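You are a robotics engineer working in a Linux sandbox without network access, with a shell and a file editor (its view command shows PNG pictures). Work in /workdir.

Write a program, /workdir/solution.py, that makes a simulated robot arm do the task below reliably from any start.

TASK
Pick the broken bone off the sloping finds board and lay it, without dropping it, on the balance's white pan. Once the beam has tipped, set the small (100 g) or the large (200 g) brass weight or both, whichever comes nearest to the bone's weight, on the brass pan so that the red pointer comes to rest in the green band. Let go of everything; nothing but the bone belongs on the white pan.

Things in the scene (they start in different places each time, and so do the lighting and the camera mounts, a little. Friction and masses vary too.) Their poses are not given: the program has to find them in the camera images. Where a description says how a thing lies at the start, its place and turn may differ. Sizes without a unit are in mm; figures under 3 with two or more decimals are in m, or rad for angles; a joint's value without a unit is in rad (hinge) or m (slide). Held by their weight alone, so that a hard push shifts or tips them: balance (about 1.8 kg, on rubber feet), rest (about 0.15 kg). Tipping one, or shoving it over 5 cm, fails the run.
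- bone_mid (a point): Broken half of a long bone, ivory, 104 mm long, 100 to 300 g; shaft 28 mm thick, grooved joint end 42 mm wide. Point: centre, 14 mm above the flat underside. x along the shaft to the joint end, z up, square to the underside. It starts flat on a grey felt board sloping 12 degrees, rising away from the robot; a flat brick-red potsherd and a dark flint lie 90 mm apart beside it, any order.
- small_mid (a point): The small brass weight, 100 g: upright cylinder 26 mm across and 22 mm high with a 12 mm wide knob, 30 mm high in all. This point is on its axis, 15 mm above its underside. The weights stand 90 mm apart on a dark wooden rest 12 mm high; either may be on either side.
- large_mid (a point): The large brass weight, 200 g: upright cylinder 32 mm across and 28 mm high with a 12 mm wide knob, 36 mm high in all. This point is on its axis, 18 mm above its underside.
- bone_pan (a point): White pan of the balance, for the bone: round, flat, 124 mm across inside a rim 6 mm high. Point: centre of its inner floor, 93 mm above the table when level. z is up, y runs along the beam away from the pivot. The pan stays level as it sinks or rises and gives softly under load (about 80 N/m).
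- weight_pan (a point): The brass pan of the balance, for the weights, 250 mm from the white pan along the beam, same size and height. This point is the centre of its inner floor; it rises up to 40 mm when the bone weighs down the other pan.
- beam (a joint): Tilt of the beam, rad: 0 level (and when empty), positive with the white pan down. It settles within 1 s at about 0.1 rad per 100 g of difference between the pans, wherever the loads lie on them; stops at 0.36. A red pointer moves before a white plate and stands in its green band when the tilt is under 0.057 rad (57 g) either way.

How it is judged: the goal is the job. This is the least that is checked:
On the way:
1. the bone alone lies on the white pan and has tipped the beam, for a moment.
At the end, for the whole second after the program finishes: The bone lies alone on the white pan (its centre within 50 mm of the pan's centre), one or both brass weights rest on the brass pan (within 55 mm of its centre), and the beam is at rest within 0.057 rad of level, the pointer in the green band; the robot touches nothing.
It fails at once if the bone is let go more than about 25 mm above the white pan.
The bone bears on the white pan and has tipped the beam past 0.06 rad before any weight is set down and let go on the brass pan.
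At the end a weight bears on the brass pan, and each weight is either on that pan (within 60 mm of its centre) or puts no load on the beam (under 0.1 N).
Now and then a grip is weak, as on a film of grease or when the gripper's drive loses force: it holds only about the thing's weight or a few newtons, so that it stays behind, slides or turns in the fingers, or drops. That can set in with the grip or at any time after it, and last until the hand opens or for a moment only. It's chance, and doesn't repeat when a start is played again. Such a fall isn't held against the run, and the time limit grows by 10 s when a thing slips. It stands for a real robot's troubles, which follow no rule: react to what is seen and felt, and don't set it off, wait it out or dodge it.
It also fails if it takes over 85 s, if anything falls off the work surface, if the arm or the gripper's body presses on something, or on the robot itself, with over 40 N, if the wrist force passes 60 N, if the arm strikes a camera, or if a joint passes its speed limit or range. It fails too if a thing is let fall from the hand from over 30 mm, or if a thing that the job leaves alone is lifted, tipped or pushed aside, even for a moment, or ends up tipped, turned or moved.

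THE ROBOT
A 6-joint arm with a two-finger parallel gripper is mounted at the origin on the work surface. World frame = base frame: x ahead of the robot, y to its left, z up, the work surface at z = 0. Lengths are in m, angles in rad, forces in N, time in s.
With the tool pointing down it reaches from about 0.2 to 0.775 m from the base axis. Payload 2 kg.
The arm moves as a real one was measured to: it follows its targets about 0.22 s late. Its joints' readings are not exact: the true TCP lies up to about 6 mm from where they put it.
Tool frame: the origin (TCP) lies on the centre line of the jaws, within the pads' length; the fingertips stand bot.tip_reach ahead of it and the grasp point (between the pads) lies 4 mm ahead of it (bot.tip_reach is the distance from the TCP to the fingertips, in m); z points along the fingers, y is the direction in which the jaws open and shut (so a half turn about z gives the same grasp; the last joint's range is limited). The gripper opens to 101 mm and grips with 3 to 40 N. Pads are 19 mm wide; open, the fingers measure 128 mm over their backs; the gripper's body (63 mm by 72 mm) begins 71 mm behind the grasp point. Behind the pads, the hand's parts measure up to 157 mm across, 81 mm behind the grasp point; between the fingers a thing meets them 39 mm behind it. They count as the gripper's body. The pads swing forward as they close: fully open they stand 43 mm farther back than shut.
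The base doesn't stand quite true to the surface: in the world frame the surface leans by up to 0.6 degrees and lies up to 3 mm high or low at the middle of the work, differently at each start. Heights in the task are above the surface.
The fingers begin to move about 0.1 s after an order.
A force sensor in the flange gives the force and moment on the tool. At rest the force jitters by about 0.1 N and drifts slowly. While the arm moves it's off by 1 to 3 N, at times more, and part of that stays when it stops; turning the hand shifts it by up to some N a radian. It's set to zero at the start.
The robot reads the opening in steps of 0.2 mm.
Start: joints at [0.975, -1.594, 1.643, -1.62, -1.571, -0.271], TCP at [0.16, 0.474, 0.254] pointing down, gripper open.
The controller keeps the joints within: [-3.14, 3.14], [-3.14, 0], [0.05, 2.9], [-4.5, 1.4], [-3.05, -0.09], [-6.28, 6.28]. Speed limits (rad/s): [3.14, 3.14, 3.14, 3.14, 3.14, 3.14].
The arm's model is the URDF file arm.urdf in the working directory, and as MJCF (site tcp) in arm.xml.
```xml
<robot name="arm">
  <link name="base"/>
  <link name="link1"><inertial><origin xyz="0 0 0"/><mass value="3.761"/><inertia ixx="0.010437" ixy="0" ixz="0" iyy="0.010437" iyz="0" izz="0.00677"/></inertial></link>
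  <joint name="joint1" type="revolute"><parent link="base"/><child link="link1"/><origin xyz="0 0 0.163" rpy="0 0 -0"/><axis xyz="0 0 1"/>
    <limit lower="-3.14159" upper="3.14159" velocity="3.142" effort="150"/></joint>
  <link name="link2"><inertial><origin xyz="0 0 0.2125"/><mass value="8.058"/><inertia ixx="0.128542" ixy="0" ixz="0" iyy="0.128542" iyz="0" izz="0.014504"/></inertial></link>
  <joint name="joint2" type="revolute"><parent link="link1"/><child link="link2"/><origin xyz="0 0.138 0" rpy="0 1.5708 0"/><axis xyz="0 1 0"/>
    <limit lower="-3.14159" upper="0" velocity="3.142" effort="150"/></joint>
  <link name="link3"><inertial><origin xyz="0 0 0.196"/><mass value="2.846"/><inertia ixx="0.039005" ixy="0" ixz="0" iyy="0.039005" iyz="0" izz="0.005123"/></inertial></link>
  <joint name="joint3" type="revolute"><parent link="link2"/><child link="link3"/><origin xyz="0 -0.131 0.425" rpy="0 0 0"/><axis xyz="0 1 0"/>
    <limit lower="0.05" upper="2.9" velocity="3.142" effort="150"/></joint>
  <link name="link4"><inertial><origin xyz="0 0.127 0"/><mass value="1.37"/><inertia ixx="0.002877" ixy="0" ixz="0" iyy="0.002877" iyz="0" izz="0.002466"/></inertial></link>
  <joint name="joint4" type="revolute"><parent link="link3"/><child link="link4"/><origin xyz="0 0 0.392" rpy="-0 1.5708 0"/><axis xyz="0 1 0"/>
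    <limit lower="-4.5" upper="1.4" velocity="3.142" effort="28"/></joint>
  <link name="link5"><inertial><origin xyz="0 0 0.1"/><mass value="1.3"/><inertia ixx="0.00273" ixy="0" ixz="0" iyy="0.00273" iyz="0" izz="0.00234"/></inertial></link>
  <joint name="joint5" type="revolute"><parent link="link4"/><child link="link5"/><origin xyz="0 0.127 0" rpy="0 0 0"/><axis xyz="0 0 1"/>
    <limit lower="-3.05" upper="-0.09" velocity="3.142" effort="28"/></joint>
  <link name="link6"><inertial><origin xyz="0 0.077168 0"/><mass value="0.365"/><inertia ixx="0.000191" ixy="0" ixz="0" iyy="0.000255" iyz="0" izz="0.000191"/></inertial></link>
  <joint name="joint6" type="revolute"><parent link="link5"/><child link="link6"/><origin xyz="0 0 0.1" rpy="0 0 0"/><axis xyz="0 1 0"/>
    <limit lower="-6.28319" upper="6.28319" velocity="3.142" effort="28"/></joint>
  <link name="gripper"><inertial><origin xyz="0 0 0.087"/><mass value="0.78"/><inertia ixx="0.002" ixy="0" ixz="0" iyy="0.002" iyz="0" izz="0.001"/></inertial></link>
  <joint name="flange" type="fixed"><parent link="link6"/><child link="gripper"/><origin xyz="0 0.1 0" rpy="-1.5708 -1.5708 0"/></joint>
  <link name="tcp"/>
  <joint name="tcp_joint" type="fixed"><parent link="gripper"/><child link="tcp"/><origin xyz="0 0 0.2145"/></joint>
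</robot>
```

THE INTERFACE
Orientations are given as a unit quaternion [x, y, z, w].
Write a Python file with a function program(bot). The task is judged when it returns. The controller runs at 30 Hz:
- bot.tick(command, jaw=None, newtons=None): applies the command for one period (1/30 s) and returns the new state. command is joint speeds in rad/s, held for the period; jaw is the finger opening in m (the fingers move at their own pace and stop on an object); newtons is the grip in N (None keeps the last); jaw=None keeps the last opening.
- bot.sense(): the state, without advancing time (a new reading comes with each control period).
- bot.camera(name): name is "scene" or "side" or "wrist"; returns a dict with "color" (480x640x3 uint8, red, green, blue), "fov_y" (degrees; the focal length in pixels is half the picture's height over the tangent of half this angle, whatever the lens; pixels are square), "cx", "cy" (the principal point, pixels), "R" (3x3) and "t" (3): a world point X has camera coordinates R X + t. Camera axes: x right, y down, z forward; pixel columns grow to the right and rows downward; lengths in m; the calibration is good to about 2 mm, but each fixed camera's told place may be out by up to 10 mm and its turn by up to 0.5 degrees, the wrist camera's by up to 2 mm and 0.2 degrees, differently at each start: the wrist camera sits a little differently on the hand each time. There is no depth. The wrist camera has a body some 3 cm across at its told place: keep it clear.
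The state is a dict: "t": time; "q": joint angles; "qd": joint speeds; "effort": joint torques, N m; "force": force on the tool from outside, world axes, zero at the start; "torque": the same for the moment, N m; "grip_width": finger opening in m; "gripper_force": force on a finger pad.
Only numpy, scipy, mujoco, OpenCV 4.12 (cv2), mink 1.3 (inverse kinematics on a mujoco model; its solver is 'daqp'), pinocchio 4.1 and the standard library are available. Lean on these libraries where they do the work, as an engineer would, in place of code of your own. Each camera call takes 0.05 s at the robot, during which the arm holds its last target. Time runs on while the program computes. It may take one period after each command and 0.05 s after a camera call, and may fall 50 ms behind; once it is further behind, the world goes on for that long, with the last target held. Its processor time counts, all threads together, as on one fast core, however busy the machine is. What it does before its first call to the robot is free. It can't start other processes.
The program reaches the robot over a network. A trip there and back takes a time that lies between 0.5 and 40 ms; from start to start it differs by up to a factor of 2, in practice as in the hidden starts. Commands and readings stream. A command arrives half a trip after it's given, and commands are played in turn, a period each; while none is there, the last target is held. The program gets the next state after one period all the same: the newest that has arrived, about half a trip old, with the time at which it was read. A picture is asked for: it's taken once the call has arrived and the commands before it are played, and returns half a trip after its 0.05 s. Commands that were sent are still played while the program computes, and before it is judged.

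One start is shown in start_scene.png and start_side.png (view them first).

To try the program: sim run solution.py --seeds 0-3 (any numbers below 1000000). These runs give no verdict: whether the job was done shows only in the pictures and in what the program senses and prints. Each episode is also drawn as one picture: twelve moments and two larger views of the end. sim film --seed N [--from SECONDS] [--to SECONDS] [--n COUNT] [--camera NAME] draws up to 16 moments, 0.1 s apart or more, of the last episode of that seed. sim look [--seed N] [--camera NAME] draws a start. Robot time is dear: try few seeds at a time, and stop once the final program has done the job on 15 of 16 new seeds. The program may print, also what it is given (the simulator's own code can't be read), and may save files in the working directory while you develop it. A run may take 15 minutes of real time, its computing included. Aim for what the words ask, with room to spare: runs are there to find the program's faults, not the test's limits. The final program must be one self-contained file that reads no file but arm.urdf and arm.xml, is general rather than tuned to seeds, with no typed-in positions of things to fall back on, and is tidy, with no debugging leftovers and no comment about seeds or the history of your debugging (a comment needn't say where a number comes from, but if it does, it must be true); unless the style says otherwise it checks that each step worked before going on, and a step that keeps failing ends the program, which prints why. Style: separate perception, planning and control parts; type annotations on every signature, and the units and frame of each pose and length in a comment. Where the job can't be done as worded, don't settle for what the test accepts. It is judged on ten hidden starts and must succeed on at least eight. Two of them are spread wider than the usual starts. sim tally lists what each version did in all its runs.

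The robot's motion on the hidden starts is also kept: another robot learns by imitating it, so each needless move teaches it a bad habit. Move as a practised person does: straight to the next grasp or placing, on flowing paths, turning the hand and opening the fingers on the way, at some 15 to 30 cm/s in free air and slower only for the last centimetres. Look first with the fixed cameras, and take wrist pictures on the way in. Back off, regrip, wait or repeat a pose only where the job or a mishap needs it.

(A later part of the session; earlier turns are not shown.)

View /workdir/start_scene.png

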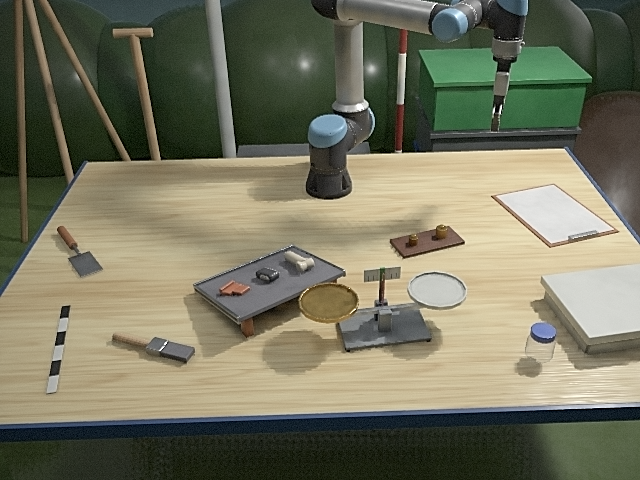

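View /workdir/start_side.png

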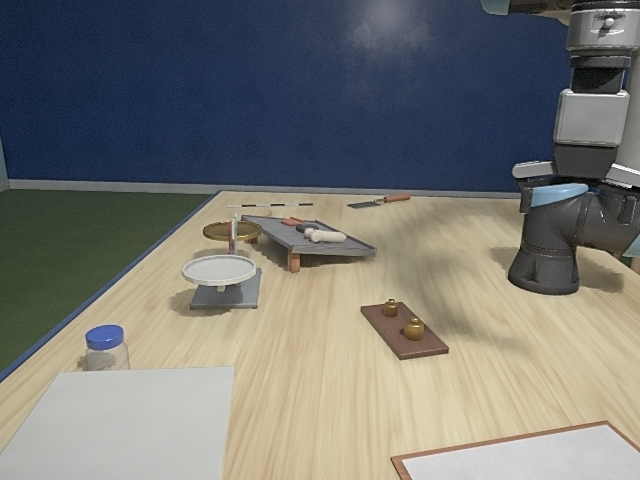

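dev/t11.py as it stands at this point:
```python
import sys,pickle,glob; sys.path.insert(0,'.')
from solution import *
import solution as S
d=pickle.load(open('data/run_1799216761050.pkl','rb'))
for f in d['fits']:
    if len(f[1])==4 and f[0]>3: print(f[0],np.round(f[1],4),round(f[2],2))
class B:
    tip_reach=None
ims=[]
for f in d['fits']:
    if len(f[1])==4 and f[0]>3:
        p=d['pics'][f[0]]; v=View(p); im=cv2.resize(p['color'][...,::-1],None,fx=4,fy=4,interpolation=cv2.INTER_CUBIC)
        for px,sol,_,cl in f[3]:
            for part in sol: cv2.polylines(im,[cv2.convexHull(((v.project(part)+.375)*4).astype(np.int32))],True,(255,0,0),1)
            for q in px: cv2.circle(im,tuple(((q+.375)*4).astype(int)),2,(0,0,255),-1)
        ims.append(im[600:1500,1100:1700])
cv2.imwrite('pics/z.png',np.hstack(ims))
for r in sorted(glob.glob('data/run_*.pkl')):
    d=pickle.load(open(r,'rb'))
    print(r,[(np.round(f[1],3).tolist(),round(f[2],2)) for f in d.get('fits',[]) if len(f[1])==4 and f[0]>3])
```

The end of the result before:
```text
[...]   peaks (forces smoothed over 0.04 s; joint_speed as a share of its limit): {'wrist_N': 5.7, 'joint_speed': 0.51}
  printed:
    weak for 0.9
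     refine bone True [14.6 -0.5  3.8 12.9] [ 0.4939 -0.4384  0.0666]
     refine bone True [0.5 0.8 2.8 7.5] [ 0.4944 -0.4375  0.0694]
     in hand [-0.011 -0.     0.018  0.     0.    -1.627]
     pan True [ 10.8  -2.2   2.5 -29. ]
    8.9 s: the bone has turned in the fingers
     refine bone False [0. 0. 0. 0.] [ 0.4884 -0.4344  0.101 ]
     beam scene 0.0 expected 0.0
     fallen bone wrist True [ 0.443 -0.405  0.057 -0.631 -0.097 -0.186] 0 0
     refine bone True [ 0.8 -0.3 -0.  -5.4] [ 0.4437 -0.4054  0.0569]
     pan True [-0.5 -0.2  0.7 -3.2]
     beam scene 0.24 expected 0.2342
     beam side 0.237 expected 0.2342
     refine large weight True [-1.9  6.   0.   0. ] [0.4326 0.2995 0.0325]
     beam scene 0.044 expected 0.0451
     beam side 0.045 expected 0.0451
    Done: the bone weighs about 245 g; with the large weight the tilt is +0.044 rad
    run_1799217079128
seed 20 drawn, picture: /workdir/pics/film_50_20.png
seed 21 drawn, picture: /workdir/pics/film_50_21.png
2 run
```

```bash
cd /workdir && awk 'length>120{print FILENAME": "FNR}' solution.py; sim run solution.py --seeds 100-103
```

```text
seed 100: ran (18.51 s, 0.17 s of it while the program computed)
  peaks (forces smoothed over 0.04 s; joint_speed as a share of its limit): {'wrist_N': 5.53, 'joint_speed': 0.3}
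  printed:
    Done: the bone weighs about 156 g; with the large weight the tilt is -0.043 rad
seed 101: ran (26.14 s, 0.16 s of it while the program computed)
  peaks (forces smoothed over 0.04 s; joint_speed as a share of its limit): {'wrist_N': 7.45, 'joint_speed': 0.33}
  printed:
    Done: the bone weighs about 292 g; with the large weight and the small weight the tilt is -0.008 rad
seed 102: ran (26.65 s, 0.17 s of it while the program computed)
  peaks (forces smoothed over 0.04 s; joint_speed as a share of its limit): {'wrist_N': 6.68, 'joint_speed': 0.31}
  printed:
    19.1 s: the small weight slipped
    Done: the bone weighs about 297 g; with the large weight and the small weight the tilt is -0.003 rad
seed 103: ran (18.22 s, 0.17 s of it while the program computed)
  peaks (forces smoothed over 0.04 s; joint_speed as a share of its limit): {'wrist_N': 6.7, 'joint_speed': 0.33}
  printed:
    Done: the bone weighs about 151 g; with the large weight the tilt is -0.048 rad
seed 100 drawn, picture: /workdir/pics/film_54_100.png
seed 101 drawn, picture: /workdir/pics/film_54_101.png
seed 102 drawn, picture: /workdir/pics/film_54_102.png
seed 103 drawn, picture: /workdir/pics/film_54_103.png
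4 run
```

```bash
cd /workdir && cat > dev/ends.py <<'E'
import sys,cv2,numpy as np
ims=[]
for f in sys.argv[1:]:
    im=cv2.imread(f)[675:]; cv2.putText(im,f.split('_')[-1][:-4],(500,40),0,1.2,(0,0,255),3); ims.append(cv2.resize(im,None,fx=.8,fy=.8,interpolation=cv2.INTER_AREA))
if len(ims)%2: ims.append(0*ims[0])
cv2.imwrite('pics/z.png',np.vstack([np.hstack(ims[i:i+2]) for i in range(0,len(ims),2)]))
E
python dev/ends.py pics/film_54_10?.png
```

View /workdir/pics/z.png

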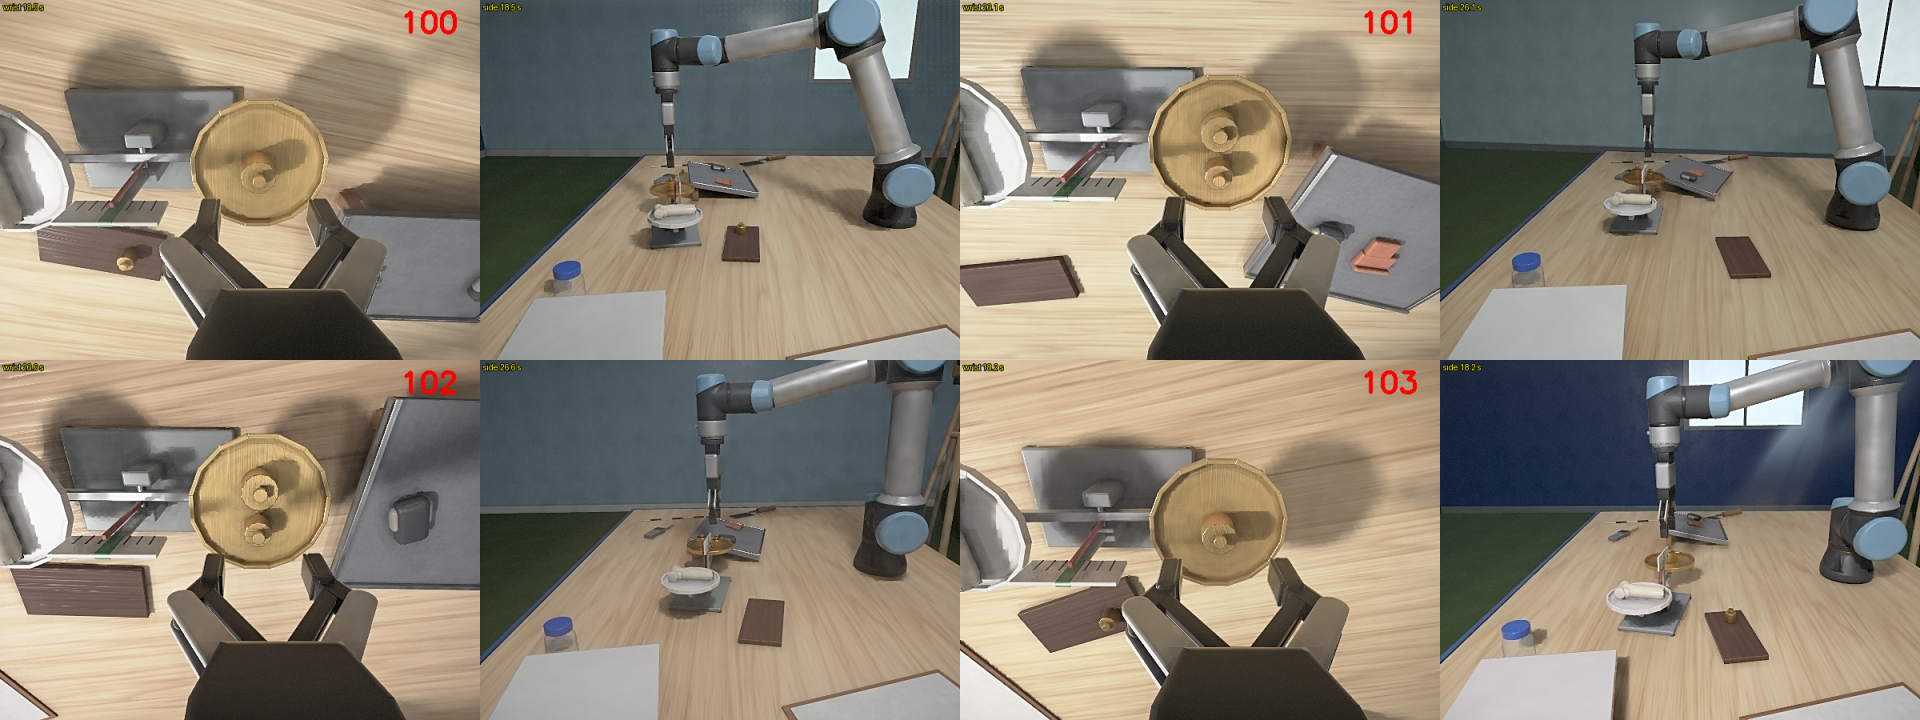

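```bash
cd /workdir && sim run solution.py --seeds 104-109 | grep -v printed: ; python dev/ends.py $(ls pics/film_*_10[4-9].png)
```

View /workdir/pics/z.png

```text
seed 104: ran (20.26 s, 0.17 s of it while the program computed)
  peaks (forces smoothed over 0.04 s; joint_speed as a share of its limit): {'wrist_N': 6.17, 'joint_speed': 0.28}
    12.5 s: the large weight slipped
    Done: the bone weighs about 177 g; with the large weight the tilt is -0.023 rad
seed 105: ran (19.3 s, 0.16 s of it while the program computed)
  peaks (forces smoothed over 0.04 s; joint_speed as a share of its limit): {'wrist_N': 6.91, 'joint_speed': 0.35}
    Done: the bone weighs about 223 g; with the large weight the tilt is +0.023 rad
seed 106: ran (18.37 s, 0.16 s of it while the program computed)
  peaks (forces smoothed over 0.04 s; joint_speed as a share of its limit): {'wrist_N': 5.16, 'joint_speed': 0.26}
    Done: the bone weighs about 139 g; with the small weight the tilt is +0.039 rad
seed 107: ran (16.21 s, 0.16 s of it while the program computed)
  peaks (forces smoothed over 0.04 s; joint_speed as a share of its limit): {'wrist_N': 5.3, 'joint_speed': 0.28}
    Done: the bone weighs about 129 g; with the small weight the tilt is +0.029 rad
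seed 108: ran (17.42 s, 0.13 s of it while the program computed)
  peaks (forces smoothed over 0.04 s; joint_speed as a share of its limit): {'wrist_N': 6.13, 'joint_speed': 0.32}
    Done: the bone weighs about 175 g; with the large weight the tilt is -0.025 rad
seed 109: ran (18.02 s, 0.15 s of it while the program computed)
  peaks (forces smoothed over 0.04 s; joint_speed as a share of its limit): {'wrist_N': 6.92, 'joint_speed': 0.29}
    Done: the bone weighs about 201 g; with the large weight the tilt is +0.001 rad
seed 104 drawn, picture: /workdir/pics/film_60_104.png
seed 105 drawn, picture: /workdir/pics/film_60_105.png
seed 106 drawn, picture: /workdir/pics/film_60_106.png
seed 107 drawn, picture: /workdir/pics/film_60_107.png
seed 108 drawn, picture: /workdir/pics/film_60_108.png
seed 109 drawn, picture: /workdir/pics/film_60_109.png
6 run
```

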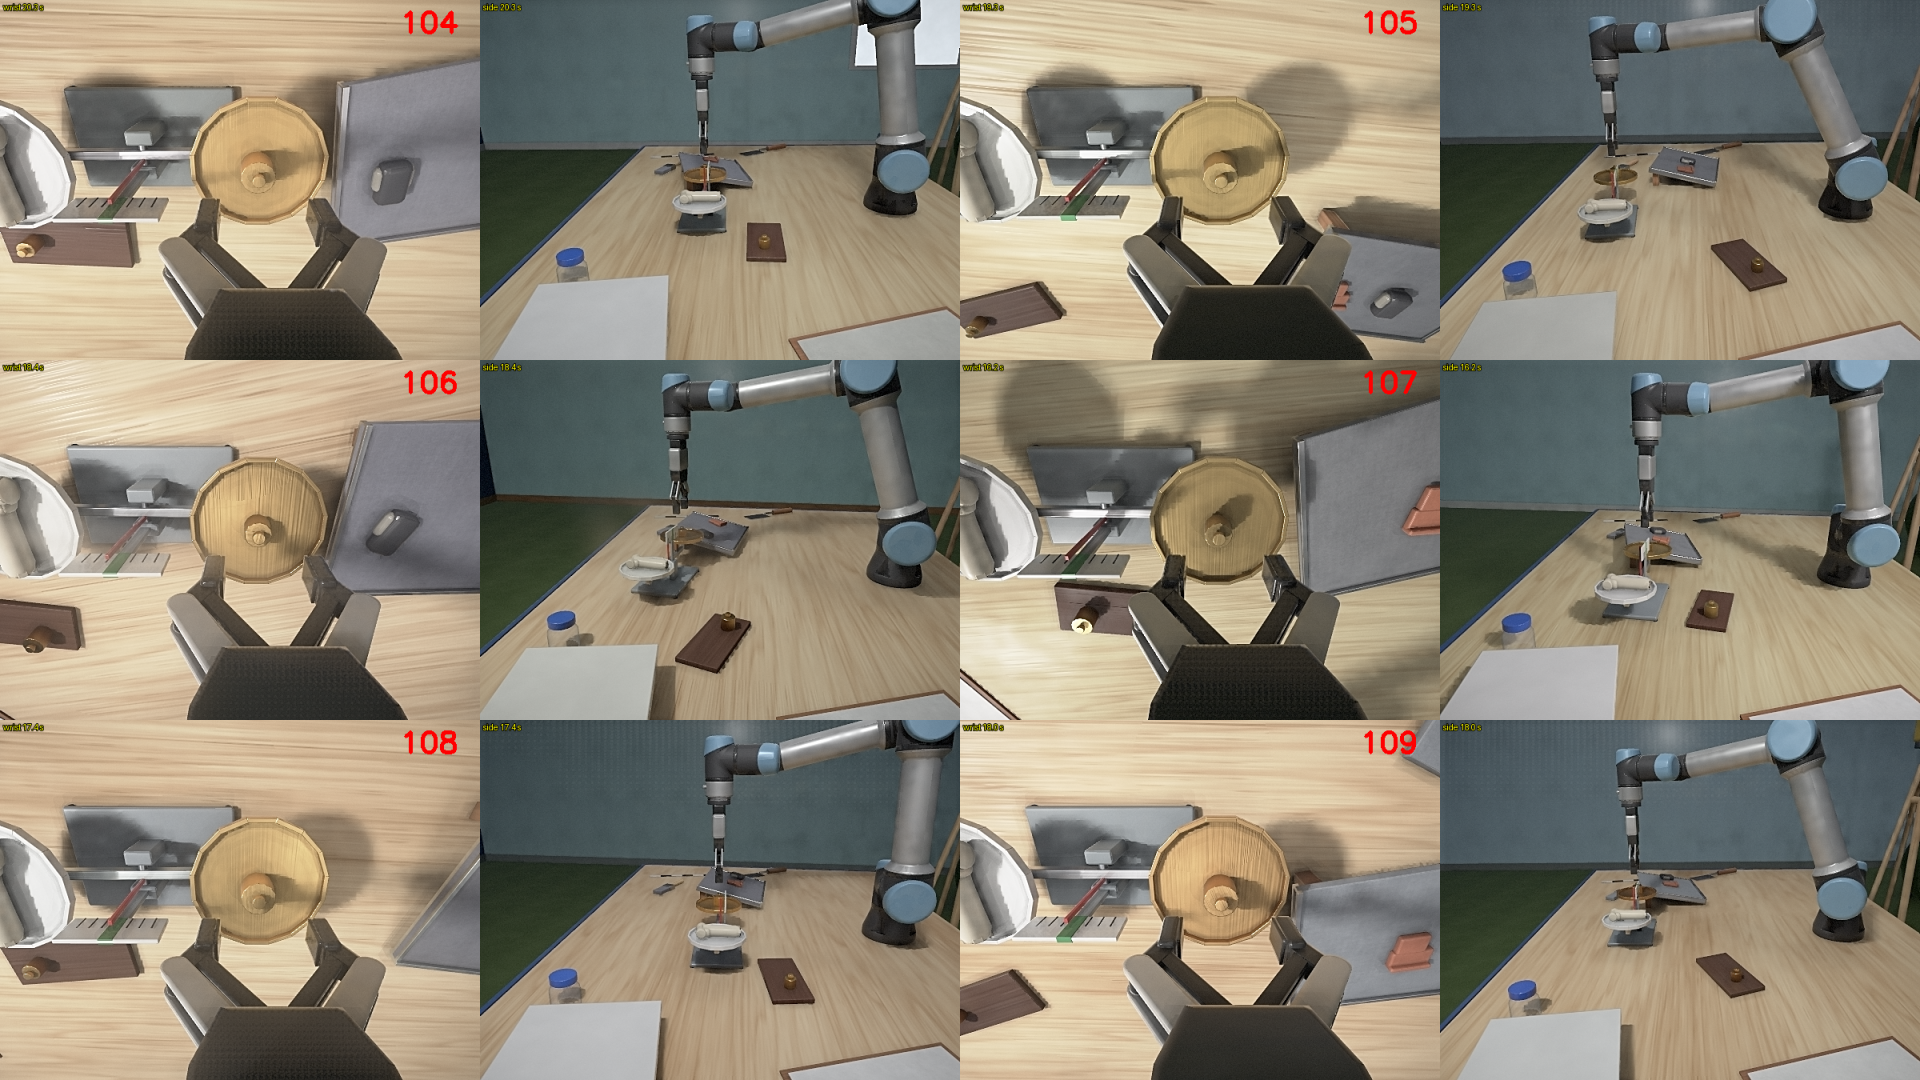

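```bash
cd /workdir && sim film --seed 104 --from 11.3 --to 13.5 --n 12 --camera wrist; cp $(ls -t pics/part_*_104.png | head -1) pics/z.png; python - <<'E'
import pickle,numpy as np
d=pickle.load(open('data/run_1799216689424.pkl','rb'))
for c,j,s in d['log']:
    if 11.7<s['t']<12.9: print(round(s['t'],2),j,round(s['grip_width'],4),round(s['gripper_force'],1),np.round(s['force'],1))
E
```

View /workdir/pics/z.png

```text
picture: /workdir/pics/part_2_104.png
11.71 0.062 0.0621 0.0 [5.  1.9 0.2]
11.74 0.062 0.0621 0.0 [ 4.9  2.8 -0.4]
11.78 0.062 0.0621 0.0 [5. 2. 0.]
11.81 0.062 0.0621 0.0 [ 4.8  2.4 -0.5]
11.84 0.062 0.0621 0.0 [ 3.8  1.7 -0.1]
11.88 0.062 0.0621 0.0 [4.4 2.1 0.1]
11.91 0.0 0.0621 0.0 [ 4.6  2.1 -0.2]
11.94 0.0 0.0621 0.0 [ 4.2  1.8 -0.3]
11.97 0.0 0.0621 0.0 [4.5 1.7 0.1]
12.01 0.0 0.059 0.0 [4.4 1.7 0. ]
12.04 0.0 0.0548 0.0 [ 4.5  1.6 -0.1]
12.07 0.0 0.0507 0.0 [ 4.5  1.7 -0.2]
12.11 0.0 0.0464 0.0 [4.5 1.6 0.1]
12.14 0.0 0.0422 0.0 [ 4.5  1.6 -0.2]
12.18 0.0 0.0379 0.0 [ 4.4  1.7 -0. ]
12.21 0.0 0.0337 0.0 [ 4.5  1.5 -0.1]
12.24 0.0 0.031 21.3 [2.6 0.1 8.5]
12.28 0.0 0.031 22.0 [3.2 1.2 4.9]
12.31 0.0 0.031 22.0 [3.3 1.4 5.4]
12.34 0.0 0.031 22.0 [3.  1.4 5.5]
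12.38 0.0 0.031 22.0 [3.3 1.4 5.2]
12.41 0.0 0.031 22.3 [4.4 2.5 2.4]
12.44 0.0 0.0311 18.0 [ 4.6  2.4 -0. ]
12.47 0.0 0.0313 12.8 [ 4.4  1.8 -1.3]
12.51 0.0 0.0314 11.9 [ 4.5  2.  -1.5]
12.54 0.0 0.0314 11.5 [ 4.3  1.8 -2.5]
12.57 0.0 0.0314 11.0 [ 4.3  2.1 -2.7]
12.61 0.0 0.0314 10.3 [ 4.4  2.1 -2.6]
12.64 0.0 0.0314 9.3 [ 4.2  1.9 -2.3]
12.68 0.0 0.0313 10.2 [ 4.1  1.8 -2.7]
12.71 0.0 0.031 10.5 [ 4.7  1.9 -2.7]
12.74 0.0 0.0306 10.4 [ 3.7  1.3 -2.9]
12.78 0.0 0.0265 0.0 [ 4.   2.3 -1.5]
12.81 0.0 0.0199 0.0 [ 4.9  1.1 -1.2]
12.84 0.0 0.0131 0.0 [ 6.   0.5 -1.9]
12.88 0.0 0.0063 0.0 [ 6.3 -0.5  0.1]
```

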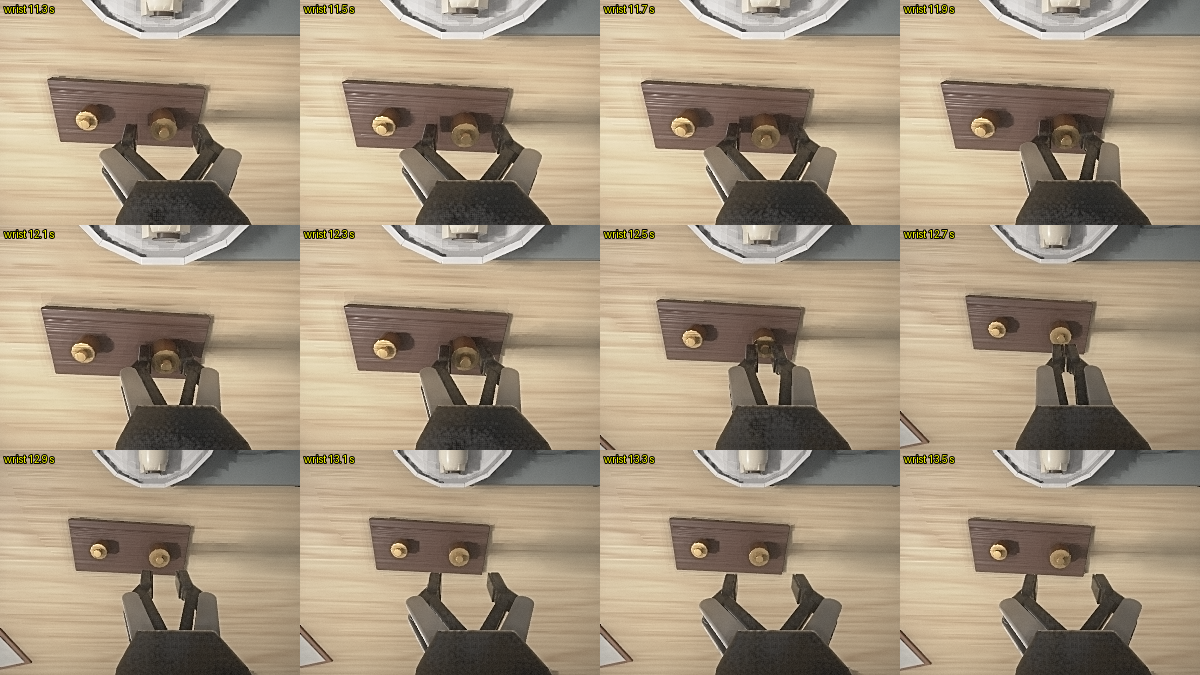

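```bash
cd /workdir && sim run solution.py --seeds 110-115 | grep -v printed: ; python dev/ends.py $(ls pics/film_*_11[0-5].png); sim tally
```

View /workdir/pics/z.png

```text
seed 110: ran (17.27 s, 0.17 s of it while the program computed)
  peaks (forces smoothed over 0.04 s; joint_speed as a share of its limit): {'wrist_N': 5.49, 'joint_speed': 0.28}
    Done: the bone weighs about 108 g; with the small weight the tilt is +0.008 rad
seed 111: ran (26.34 s, 0.16 s of it while the program computed)
  peaks (forces smoothed over 0.04 s; joint_speed as a share of its limit): {'wrist_N': 6.43, 'joint_speed': 0.4}
    Done: the bone weighs about 252 g; with the large weight and the small weight the tilt is -0.047 rad
seed 112: ran (18.65 s, 0.17 s of it while the program computed)
  peaks (forces smoothed over 0.04 s; joint_speed as a share of its limit): {'wrist_N': 5.9, 'joint_speed': 0.33}
    Done: the bone weighs about 180 g; with the large weight the tilt is -0.020 rad
seed 113: ran (27.04 s, 0.16 s of it while the program computed)
  peaks (forces smoothed over 0.04 s; joint_speed as a share of its limit): {'wrist_N': 6.6, 'joint_speed': 0.37}
    Done: the bone weighs about 262 g; with the large weight and the small weight the tilt is -0.038 rad
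seed 114: ran (18.62 s, 0.14 s of it while the program computed)
  peaks (forces smoothed over 0.04 s; joint_speed as a share of its limit): {'wrist_N': 5.2, 'joint_speed': 0.3}
    Done: the bone weighs about 246 g; with the large weight the tilt is +0.046 rad
seed 115: ran (19.02 s, 0.15 s of it while the program computed)
  peaks (forces smoothed over 0.04 s; joint_speed as a share of its limit): {'wrist_N': 5.35, 'joint_speed': 0.36}
    Done: the bone weighs about 131 g; with the small weight the tilt is +0.031 rad
seed 110 drawn, picture: /workdir/pics/film_66_110.png
seed 111 drawn, picture: /workdir/pics/film_66_111.png
seed 112 drawn, picture: /workdir/pics/film_66_112.png
seed 113 drawn, picture: /workdir/pics/film_66_113.png
seed 114 drawn, picture: /workdir/pics/film_66_114.png
seed 115 drawn, picture: /workdir/pics/film_66_115.png
6 run
versions 1-2: 4 runs
version 3, dev/cap.py: 16 runs, on seeds 2-17; peak wrist force 0 N, highest fall 0 mm, largest shift of a thing to be left alone 0 mm
version 4, dev/logged.py: 3 runs, on seeds 0-2; peak wrist force 10 N, highest fall 0 mm, largest shift of a thing to be left alone 0 mm
version 5, dev/logged.py: 6 runs, on seeds 3-8; peak wrist force 8 N, highest fall 0 mm, largest shift of a thing to be left alone 0 mm
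version 6, dev/logged.py: 3 runs, on seeds 9-11; peak wrist force 13 N, highest fall 1 mm, largest shift of a thing to be left alone 0 mm
version 7, dev/logged.py: 4 runs, on seeds 12-15; peak wrist force 32 N, highest fall 118 mm, largest shift of a thing to be left alone 0 mm
version 8, dev/logged.py: 2 runs, on seeds 14-15; peak wrist force 8 N, highest fall 96 mm, largest shift of a thing to be left alone 0 mm
version 9, dev/logged.py: 3 runs, on seeds 16-18; peak wrist force 6 N, highest fall 22 mm, largest shift of a thing to be left alone 0 mm
version 10, dev/logged.py: 3 runs, on seeds 19-21; peak wrist force 34 N, highest fall 116 mm, largest shift of a thing to be left alone 22 mm
version 11, dev/logged.py: 2 runs, on seeds 20-21; peak wrist force 6 N, highest fall 0 mm, largest shift of a thing to be left alone 0 mm
version 12, dev/logged.py: 2 runs, on seeds 20-21; peak wrist force 17 N, highest fall 1 mm, largest shift of a thing to be left alone 0 mm
version 13, dev/logged.py: 2 runs, on seeds 20-21; peak wrist force 9 N, highest fall 19 mm, largest shift of a thing to be left alone 0 mm
version 14, solution.py as it stands: 16 runs, on seeds 100-115; peak wrist force 8 N, highest fall 0 mm, largest shift of a thing to be left alone 0 mm
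```

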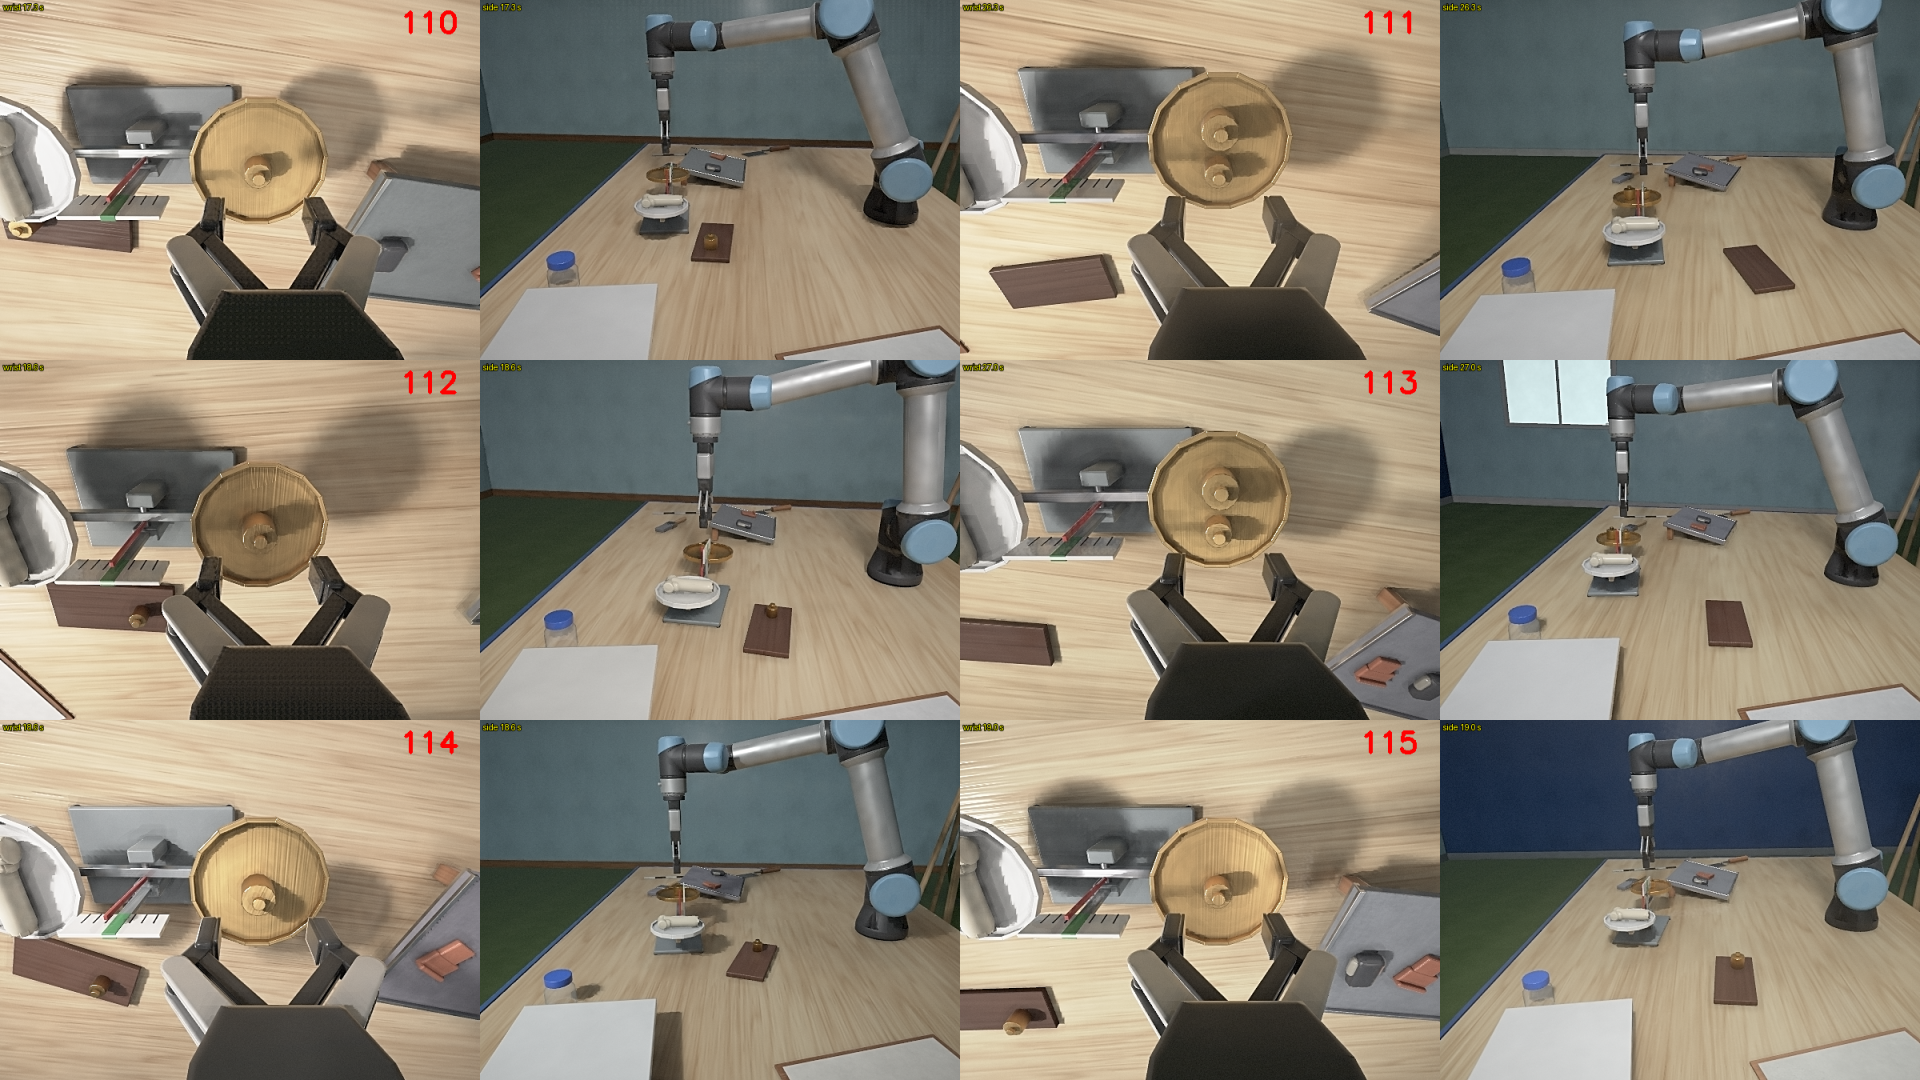

